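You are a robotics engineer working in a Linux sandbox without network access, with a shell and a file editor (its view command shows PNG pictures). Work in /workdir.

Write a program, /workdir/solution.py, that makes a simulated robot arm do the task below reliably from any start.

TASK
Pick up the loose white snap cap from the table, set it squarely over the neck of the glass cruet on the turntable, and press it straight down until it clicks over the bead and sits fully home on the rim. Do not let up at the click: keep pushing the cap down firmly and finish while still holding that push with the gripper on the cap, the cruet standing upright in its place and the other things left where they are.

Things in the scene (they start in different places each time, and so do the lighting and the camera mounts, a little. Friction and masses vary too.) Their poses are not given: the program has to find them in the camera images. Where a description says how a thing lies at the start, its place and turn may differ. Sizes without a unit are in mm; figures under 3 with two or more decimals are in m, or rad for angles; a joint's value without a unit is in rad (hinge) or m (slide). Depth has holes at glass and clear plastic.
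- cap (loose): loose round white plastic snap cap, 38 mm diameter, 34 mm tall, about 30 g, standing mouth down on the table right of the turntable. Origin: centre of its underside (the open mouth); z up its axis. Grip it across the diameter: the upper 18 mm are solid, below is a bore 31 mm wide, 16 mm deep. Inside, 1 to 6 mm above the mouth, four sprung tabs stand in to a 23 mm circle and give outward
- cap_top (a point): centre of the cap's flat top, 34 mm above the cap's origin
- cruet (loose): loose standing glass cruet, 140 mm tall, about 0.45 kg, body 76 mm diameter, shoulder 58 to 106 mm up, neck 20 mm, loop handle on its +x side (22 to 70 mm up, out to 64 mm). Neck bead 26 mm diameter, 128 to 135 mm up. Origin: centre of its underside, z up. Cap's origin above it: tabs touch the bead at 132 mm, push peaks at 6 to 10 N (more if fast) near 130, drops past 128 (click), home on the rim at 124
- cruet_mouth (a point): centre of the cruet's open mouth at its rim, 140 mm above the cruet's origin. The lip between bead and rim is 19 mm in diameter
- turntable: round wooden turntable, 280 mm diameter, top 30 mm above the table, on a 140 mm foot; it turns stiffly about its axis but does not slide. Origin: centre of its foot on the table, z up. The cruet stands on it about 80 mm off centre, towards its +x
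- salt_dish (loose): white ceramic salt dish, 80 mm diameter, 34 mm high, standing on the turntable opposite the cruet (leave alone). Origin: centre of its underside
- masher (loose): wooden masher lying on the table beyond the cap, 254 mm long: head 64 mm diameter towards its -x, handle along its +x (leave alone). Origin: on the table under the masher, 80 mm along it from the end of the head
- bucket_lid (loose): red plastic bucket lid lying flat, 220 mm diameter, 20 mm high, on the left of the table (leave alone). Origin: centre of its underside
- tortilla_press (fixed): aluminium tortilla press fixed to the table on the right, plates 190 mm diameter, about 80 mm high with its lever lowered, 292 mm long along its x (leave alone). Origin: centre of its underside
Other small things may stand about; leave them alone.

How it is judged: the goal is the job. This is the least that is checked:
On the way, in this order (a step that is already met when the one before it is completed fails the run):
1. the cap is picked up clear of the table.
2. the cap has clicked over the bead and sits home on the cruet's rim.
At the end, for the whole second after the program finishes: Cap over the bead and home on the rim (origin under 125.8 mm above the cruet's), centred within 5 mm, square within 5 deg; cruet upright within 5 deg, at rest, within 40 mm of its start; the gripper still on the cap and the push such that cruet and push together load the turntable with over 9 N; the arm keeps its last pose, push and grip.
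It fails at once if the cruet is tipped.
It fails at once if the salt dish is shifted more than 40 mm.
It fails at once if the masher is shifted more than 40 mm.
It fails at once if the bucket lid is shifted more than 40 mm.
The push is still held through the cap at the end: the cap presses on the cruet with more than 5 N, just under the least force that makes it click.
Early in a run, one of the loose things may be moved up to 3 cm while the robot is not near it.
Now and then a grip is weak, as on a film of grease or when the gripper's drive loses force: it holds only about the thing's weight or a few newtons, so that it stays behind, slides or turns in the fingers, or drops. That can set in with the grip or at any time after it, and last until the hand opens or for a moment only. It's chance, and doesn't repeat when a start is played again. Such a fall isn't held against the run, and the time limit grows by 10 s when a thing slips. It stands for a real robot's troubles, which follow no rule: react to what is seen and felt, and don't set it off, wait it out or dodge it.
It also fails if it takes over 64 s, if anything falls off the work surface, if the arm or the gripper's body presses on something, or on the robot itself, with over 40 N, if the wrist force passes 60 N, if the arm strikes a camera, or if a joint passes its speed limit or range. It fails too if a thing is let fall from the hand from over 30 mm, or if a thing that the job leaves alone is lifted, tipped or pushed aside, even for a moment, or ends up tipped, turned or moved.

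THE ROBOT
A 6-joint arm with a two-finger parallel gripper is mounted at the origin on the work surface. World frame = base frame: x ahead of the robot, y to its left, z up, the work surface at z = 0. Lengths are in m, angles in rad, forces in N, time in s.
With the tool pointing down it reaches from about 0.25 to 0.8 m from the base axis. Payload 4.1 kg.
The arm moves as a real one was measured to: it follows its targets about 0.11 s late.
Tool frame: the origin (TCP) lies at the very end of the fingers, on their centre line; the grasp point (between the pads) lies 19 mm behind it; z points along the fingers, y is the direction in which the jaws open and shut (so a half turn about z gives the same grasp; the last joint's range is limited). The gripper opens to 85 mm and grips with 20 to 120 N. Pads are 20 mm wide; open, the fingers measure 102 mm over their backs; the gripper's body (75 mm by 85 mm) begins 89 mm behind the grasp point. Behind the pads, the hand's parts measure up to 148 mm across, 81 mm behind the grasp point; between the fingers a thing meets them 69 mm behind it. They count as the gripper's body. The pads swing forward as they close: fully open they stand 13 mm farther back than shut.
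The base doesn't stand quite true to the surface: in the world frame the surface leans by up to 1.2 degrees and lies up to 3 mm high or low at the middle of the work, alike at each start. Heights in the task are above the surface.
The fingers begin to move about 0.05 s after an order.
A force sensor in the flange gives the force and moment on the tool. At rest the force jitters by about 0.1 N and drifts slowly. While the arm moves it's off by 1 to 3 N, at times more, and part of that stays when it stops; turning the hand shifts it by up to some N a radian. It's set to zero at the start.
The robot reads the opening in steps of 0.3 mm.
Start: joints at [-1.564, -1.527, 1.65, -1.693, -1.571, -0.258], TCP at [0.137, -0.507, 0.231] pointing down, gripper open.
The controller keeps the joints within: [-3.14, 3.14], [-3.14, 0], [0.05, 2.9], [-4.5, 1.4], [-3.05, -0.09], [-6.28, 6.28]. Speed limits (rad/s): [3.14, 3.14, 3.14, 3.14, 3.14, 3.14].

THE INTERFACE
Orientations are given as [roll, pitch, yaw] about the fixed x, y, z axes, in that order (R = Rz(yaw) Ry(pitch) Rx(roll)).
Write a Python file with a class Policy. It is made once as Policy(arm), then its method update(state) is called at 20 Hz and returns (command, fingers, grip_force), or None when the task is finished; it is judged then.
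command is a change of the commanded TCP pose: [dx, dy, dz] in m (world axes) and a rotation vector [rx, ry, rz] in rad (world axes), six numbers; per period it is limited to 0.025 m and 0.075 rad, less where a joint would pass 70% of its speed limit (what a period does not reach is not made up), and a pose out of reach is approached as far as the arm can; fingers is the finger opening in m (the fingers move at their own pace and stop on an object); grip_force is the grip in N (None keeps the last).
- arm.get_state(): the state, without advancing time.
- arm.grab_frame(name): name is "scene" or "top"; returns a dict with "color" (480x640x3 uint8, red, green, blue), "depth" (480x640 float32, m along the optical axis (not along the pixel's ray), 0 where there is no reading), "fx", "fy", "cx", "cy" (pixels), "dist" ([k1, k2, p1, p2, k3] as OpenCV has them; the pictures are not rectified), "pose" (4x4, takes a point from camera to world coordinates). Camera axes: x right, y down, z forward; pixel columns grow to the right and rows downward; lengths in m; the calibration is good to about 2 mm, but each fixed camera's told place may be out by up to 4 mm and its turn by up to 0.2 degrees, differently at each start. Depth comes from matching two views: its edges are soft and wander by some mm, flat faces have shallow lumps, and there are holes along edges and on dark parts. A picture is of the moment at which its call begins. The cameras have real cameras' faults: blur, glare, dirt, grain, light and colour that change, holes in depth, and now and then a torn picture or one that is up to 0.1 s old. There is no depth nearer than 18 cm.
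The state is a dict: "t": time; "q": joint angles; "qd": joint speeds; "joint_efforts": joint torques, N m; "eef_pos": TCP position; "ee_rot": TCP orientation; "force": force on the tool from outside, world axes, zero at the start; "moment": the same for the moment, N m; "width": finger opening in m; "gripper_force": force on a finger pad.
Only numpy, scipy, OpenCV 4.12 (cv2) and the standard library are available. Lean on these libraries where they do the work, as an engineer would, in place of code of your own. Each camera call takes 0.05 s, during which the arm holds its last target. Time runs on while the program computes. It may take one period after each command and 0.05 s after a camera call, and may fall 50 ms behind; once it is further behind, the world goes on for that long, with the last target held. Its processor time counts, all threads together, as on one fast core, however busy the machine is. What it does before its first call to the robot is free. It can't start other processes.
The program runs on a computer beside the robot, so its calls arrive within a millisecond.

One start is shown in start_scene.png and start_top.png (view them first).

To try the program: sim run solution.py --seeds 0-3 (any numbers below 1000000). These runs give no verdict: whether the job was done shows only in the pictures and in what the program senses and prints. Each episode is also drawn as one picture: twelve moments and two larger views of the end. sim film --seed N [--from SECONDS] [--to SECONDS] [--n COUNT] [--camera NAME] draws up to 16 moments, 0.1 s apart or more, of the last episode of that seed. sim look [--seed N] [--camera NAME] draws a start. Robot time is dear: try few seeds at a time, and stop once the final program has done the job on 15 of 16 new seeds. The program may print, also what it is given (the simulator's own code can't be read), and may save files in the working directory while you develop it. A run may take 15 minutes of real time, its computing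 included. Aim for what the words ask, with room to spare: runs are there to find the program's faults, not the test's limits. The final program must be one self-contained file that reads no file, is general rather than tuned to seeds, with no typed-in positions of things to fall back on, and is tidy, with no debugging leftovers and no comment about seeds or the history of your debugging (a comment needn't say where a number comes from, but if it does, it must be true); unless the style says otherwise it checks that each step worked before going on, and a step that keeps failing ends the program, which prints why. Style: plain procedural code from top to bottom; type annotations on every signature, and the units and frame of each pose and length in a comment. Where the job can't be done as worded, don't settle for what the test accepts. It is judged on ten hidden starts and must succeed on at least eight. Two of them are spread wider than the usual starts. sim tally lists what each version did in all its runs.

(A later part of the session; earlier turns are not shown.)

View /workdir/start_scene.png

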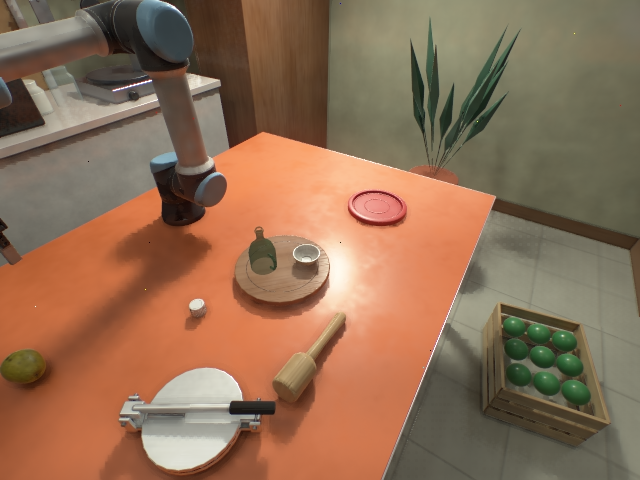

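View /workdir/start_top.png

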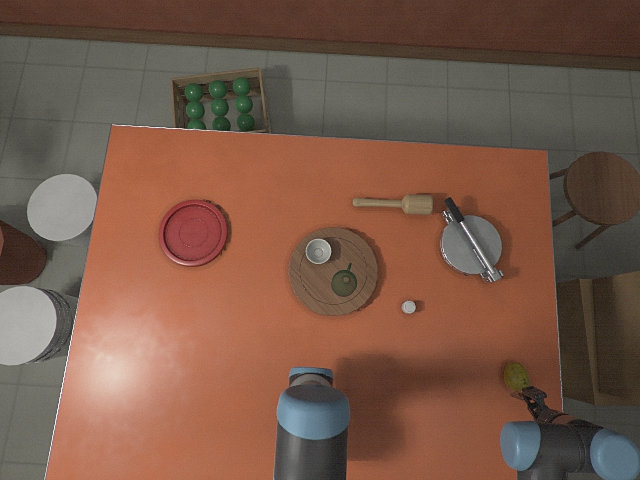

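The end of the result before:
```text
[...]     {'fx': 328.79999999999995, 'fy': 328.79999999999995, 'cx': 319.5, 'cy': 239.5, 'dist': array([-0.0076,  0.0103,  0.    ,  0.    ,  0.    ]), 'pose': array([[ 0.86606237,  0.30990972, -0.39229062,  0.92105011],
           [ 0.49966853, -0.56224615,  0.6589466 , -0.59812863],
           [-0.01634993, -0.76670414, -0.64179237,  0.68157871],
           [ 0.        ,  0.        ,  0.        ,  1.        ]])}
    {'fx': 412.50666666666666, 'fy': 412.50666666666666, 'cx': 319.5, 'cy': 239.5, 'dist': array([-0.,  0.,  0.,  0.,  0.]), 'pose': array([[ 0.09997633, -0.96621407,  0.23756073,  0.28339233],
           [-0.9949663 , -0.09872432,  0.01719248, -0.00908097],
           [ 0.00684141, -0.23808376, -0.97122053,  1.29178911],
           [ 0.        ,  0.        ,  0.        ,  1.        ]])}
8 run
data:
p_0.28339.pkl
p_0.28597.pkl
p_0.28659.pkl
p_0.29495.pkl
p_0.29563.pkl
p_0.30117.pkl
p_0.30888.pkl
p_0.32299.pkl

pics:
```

```bash
cd /workdir; i=0; for t in 0.30117 0.28597 0.29563 0.30888 0.28659 0.29495 0.32299 0.28339; do mv data/p_$t.pkl data/s$i.pkl; i=$((i+1)); done
cat > v.py <<'E'
import pickle,numpy as np,cv2
def proj(f,P):
    T=np.linalg.inv(f['pose']);K=np.array([[f['fx'],0,f['cx']],[0,f['fy'],f['cy']],[0,0,1]])
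    return cv2.projectPoints(np.array(P,float).reshape(-1,3),cv2.Rodrigues(T[:3,:3])[0],T[:3,3],K,f['dist'])[0][:,0]
for n in('scene','top'):
    ims=[];ds=[];fu=[]
    for s in range(8):
        st,fr=pickle.load(open(f'data/s{s}.pkl','rb'));f=fr[n][0]
        u,v=proj(f,[.48,-.12,.04])[0].astype(int)
        c=np.median([x['color'] for x in fr[n]],0).astype(np.uint8)
        fu.append(f['color'])
        vv,uu=np.mgrid[:480,:640];d=f['depth']
        z=(np.stack([(uu-f['cx'])/f['fx']*d,(vv-f['cy'])/f['fy']*d,d],-1)@f['pose'][2,:3])+f['pose'][2,3]
        zc=cv2.applyColorMap(np.clip((z+.02)/.12*255,0,255).astype(np.uint8),cv2.COLORMAP_TURBO);zc[d==0]=0
        sl=np.s_[v-70:v+60,u-95:u+95]
        ims.append(cv2.resize(c[sl][...,::-1],None,fx=3,fy=3,interpolation=cv2.INTER_CUBIC));ds.append(cv2.resize(zc[sl],None,fx=3,fy=3,interpolation=cv2.INTER_NEAREST))
    g=lambda L:np.vstack([np.hstack((L+[L[0]*0])[i:i+3]) for i in(0,3,6)])
    cv2.imwrite(f'c_{n}.png',g(ims));cv2.imwrite(f'd_{n}.png',g(ds));cv2.imwrite(f'f_{n}.png',g(fu)[...,::-1])
E
python3 v.py
```

View /workdir/c_scene.png

View /workdir/c_top.png

View /workdir/d_scene.png

View /workdir/d_top.png

View /workdir/f_top.png

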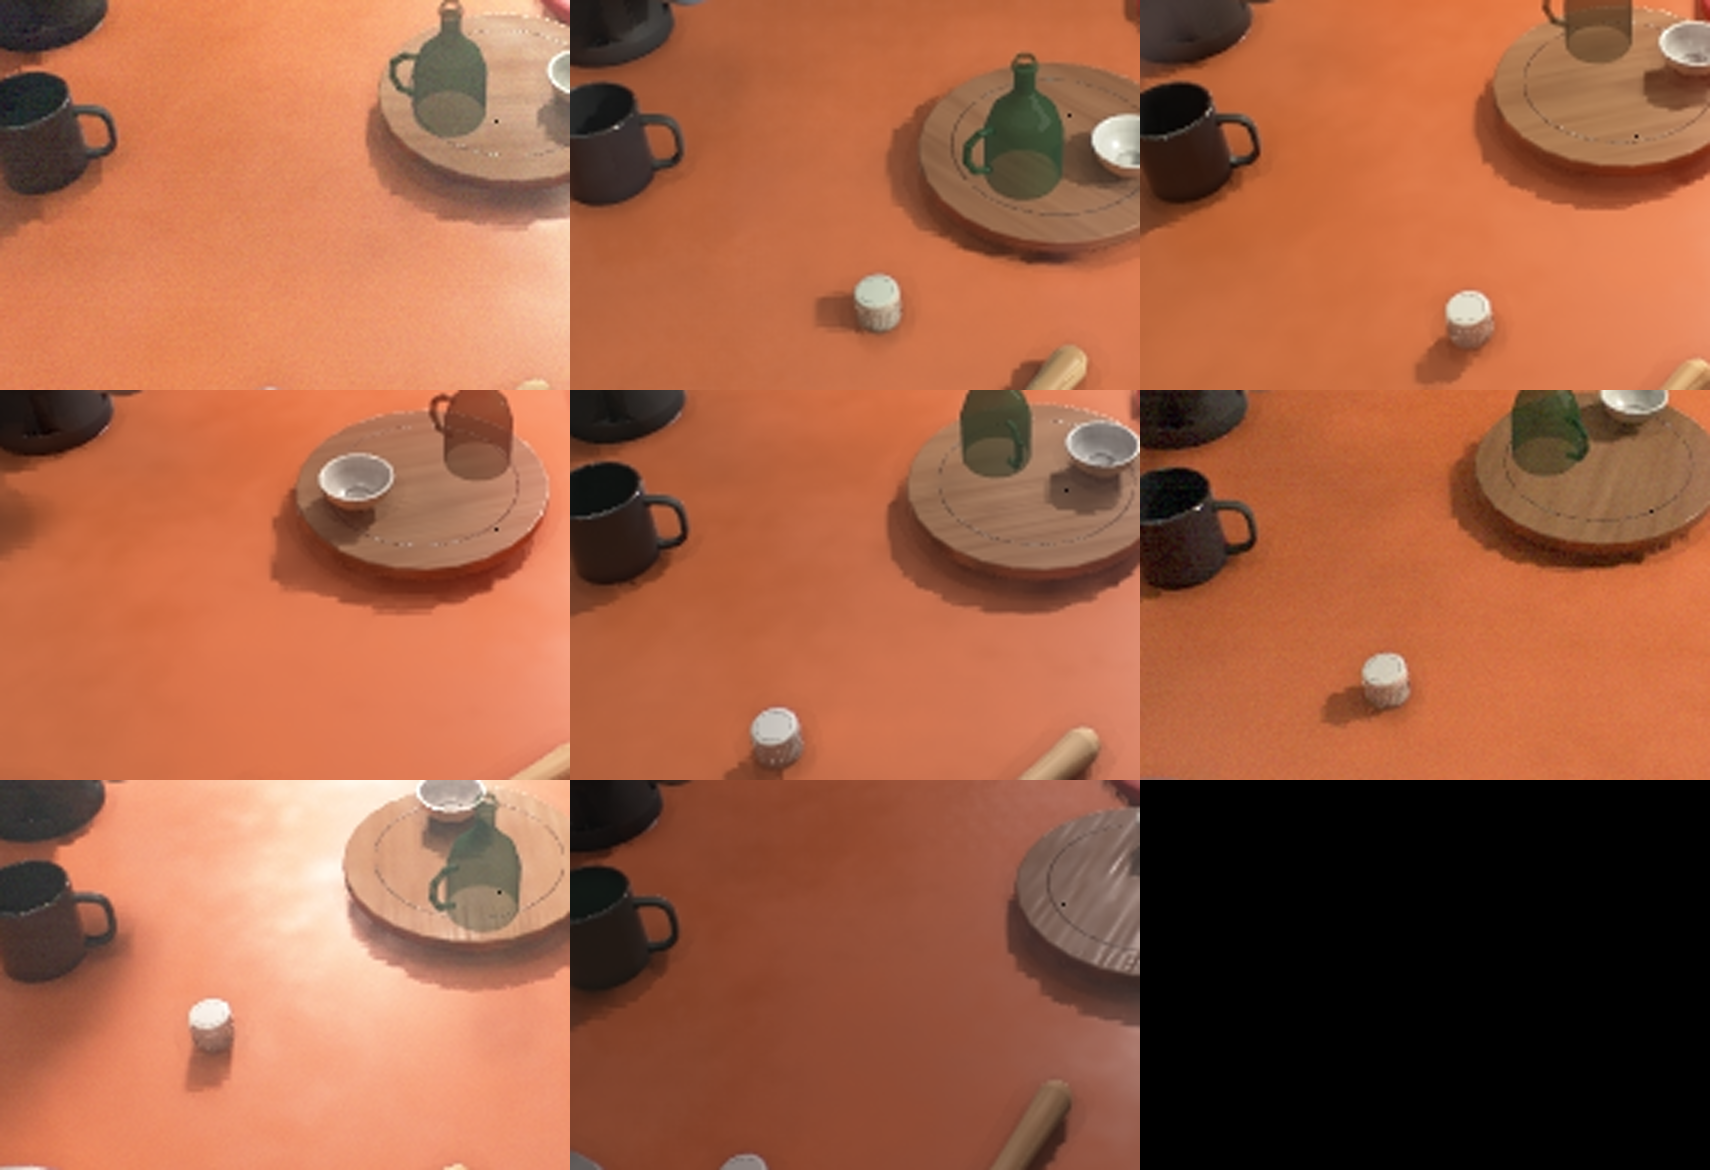

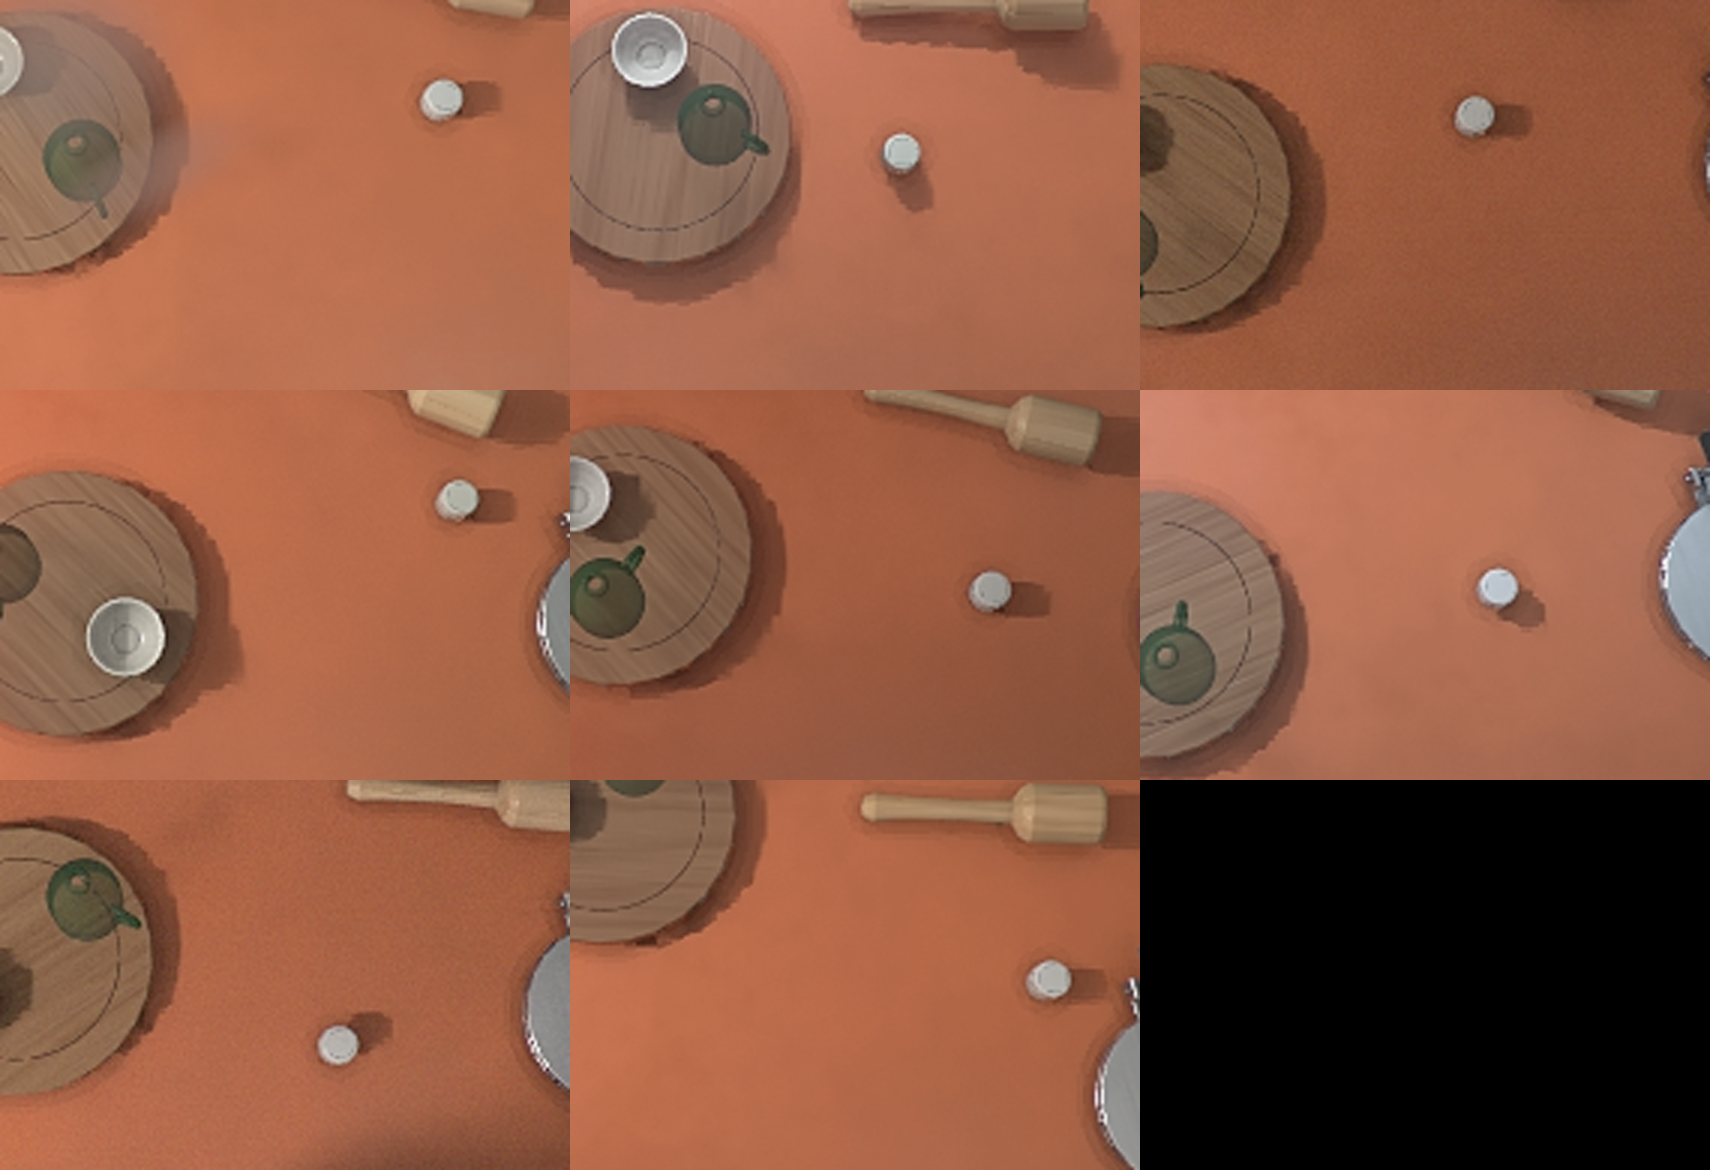

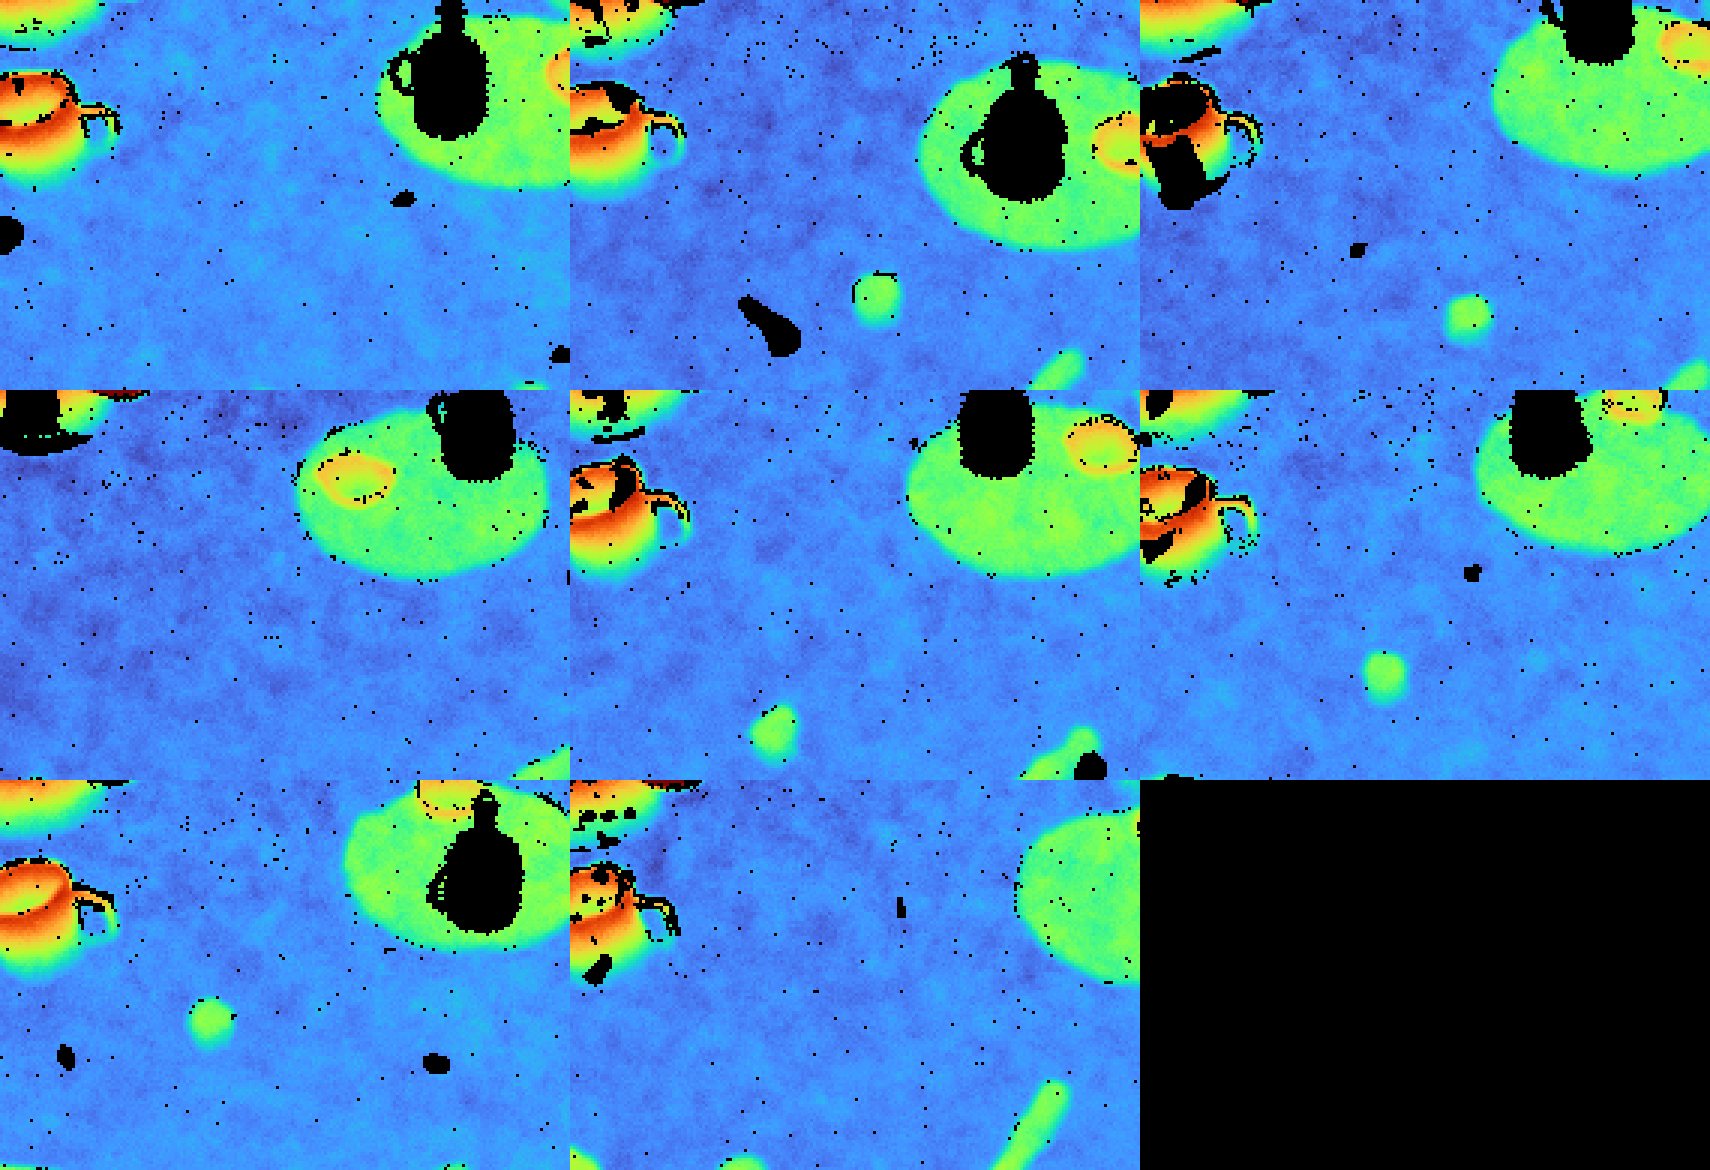

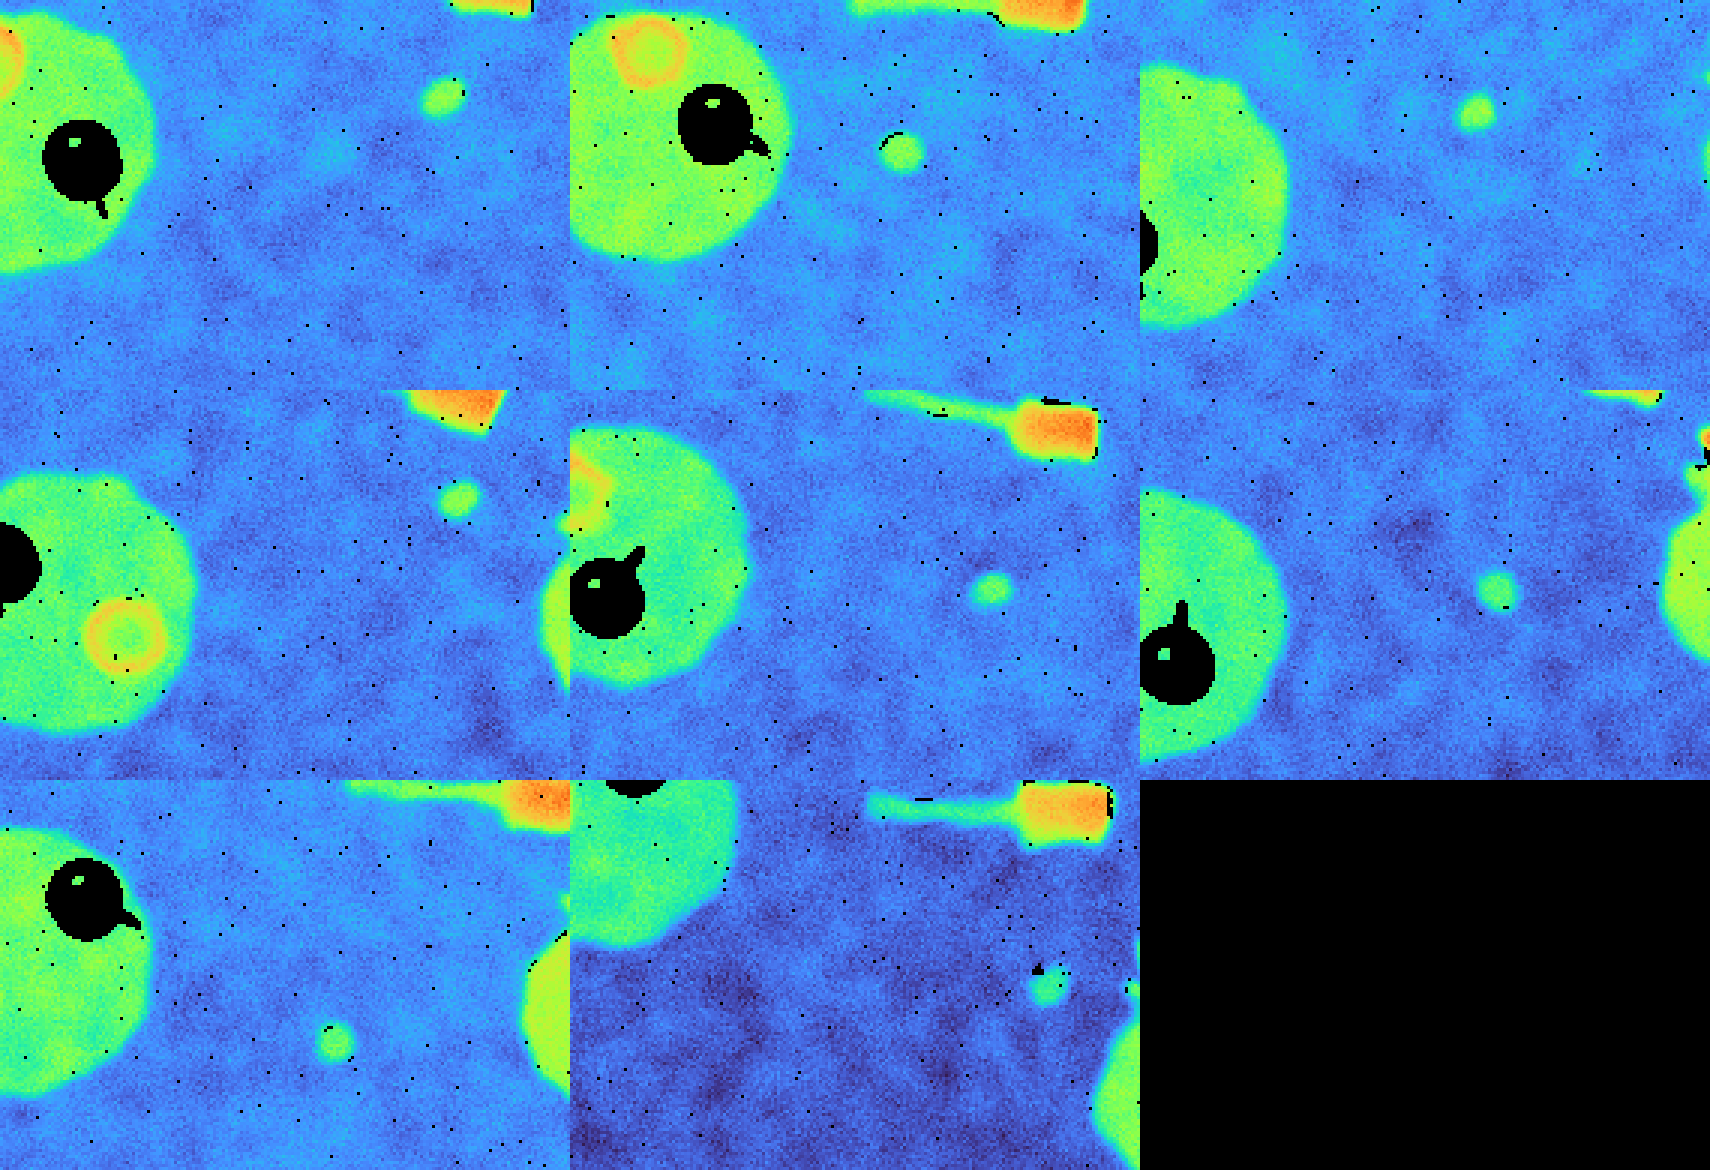

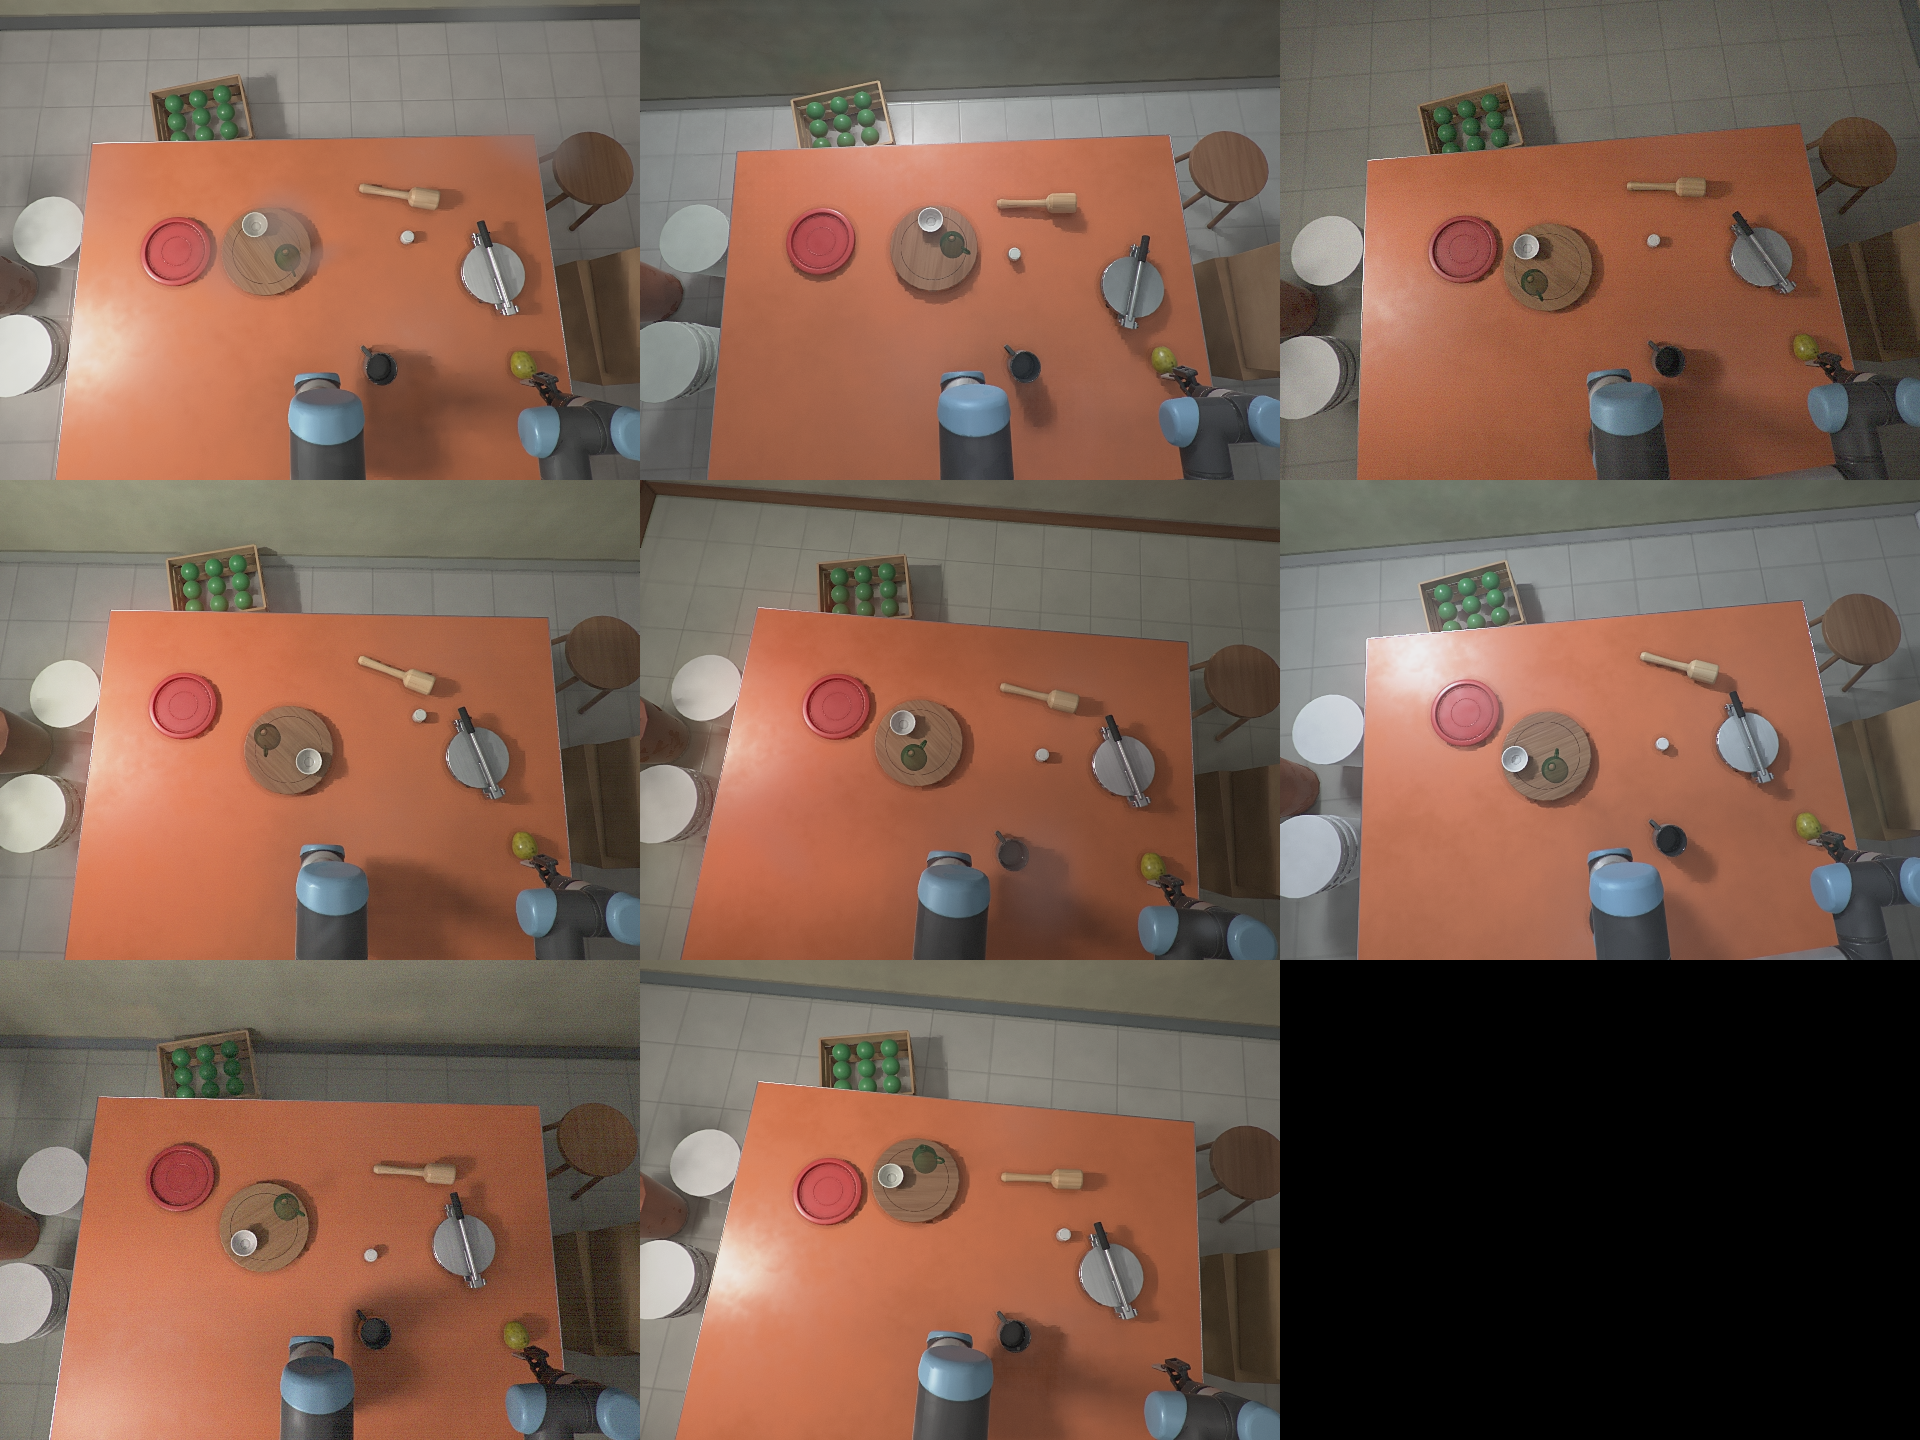

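```bash
cd /workdir; cat > a.py <<'E'
import pickle,numpy as np,cv2
from scipy.optimize import least_squares
from scipy import ndimage as ni
np.set_printoptions(precision=2,suppress=True,linewidth=170)
def K(f): return np.array([[f['fx'],0,f['cx']],[0,f['fy'],f['cy']],[0,0,1]])
def rays(f,uv):
    n=cv2.undistortPoints(np.asarray(uv,float).reshape(-1,1,2),K(f),f['dist'])[:,0]
    return np.c_[n,np.ones(len(n))]@f['pose'][:3,:3].T
vv,uu=np.mgrid[:480,:640]
R=[];C=[]
for n in('scene','top'):
  for s in range(8):
    st,fr=pickle.load(open(f'data/s{s}.pkl','rb'));f=fr[n][0]
    D=np.array([x['depth'] for x in fr[n]]);d=np.median(D,0)
    P=(rays(f,np.c_[uu.ravel(),vv.ravel()])*d.reshape(-1,1)+f['pose'][:3,3])
    m=(d.ravel()>0)&(abs(P[:,2])<.02)&(P[:,0]>.2)&(P[:,0]<.8)&(abs(P[:,1])<.5)
    A=np.c_[P[:,0]-.5,P[:,1],np.ones(len(P))];k=m
    for t in(.01,.006,.005,.005):
        c=np.linalg.lstsq(A[k],P[k,2])[0];r=P[:,2]-A@c;k=m&(abs(r)<t)
    tt=(abs(r-.03)<.006)&(P[:,0]>.3)&(P[:,0]<.8)&(abs(P[:,1]-.1)<.2)
    print(n,s,c*1000,r[k].std()*1000,np.median(r[tt])*1000)
    R.append(cv2.resize(cv2.applyColorMap(np.clip(r.reshape(480,640)/.012*255+128,0,255).astype(np.uint8),cv2.COLORMAP_TURBO),(440,330)))
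    h=(D==0).mean(0);l,N=ni.label(ni.binary_opening(h>.9,iterations=5))
    best=None
    for i in range(1,N+1):
        v,u=ni.center_of_mass(l==i);ry=rays(f,[u,v])[0];p=f['pose'][:3,3]+ry*(.07-f['pose'][2,3])/ry[2]
        if .3<p[0]<.8 and -.15<p[1]<.35 and (best is None or (l==i).sum()>best[2]): best=(int(u),int(v),(l==i).sum())
    u,v,_=best;sl=np.s_[v-35:v+25,u-22:u+22]
    col=cv2.resize(np.mean([x['color'] for x in fr[n]],0).astype(np.uint8)[sl][...,::-1],None,fx=5,fy=5,interpolation=cv2.INTER_NEAREST)
    hh=cv2.resize((h[sl]*255).astype(np.uint8),None,fx=5,fy=5,interpolation=cv2.INTER_NEAREST)
    C.append(np.vstack([col,np.dstack([hh]*3)]))
cv2.imwrite('r.png',np.vstack([np.hstack(R[i:i+4]) for i in range(0,16,4)]))
cv2.imwrite('c.png',np.vstack([np.hstack(C[:8]),np.hstack(C[8:])]))
E
python3 a.py
```

View /workdir/r.png

View /workdir/c.png

```text
scene 0 [3.49 3.84 3.43] 1.523571270496636 29.934045690860536
scene 1 [8.3  3.98 0.3 ] 1.481947096998912 29.909961754314
scene 2 [7.82 5.14 0.92] 1.5417997600109778 30.160123758108526
scene 3 [ 8.58 -0.19 -0.23] 1.5982418554359858 30.070517756488133
scene 4 [5.3  3.04 1.85] 1.4970800502353308 30.047221919403846
scene 5 [6.28 0.41 2.01] 1.5432989672490927 29.261145528485486
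scene 6 [8.45 0.24 2.68] 1.5066856865390568 29.976008803957573
scene 7 [4.42 1.73 1.29] 1.4851384990743413 29.475514072225423
top 0 [8.   2.2  2.17] 2.034530170191316 29.994184477318065
top 1 [5.45 5.57 4.44] 2.0668568802254343 29.711324172399383
top 2 [10.12  0.55  1.91] 2.0788038855112116 30.143414474276813
top 3 [ 7.29 -0.69 -0.76] 2.019110074629623 30.191700303389045
top 4 [ 6.54  0.38 -0.69] 2.0724998137240966 29.630677235696574
top 5 [ 7.8   1.28 -1.77] 2.065351172877945 29.737319668287473
top 6 [ 7.48 -2.54  0.99] 1.9773206632228155 30.207846457390538
top 7 [ 9.86  0.64 -6.27] 2.0456021437489404 30.10871860520404
```

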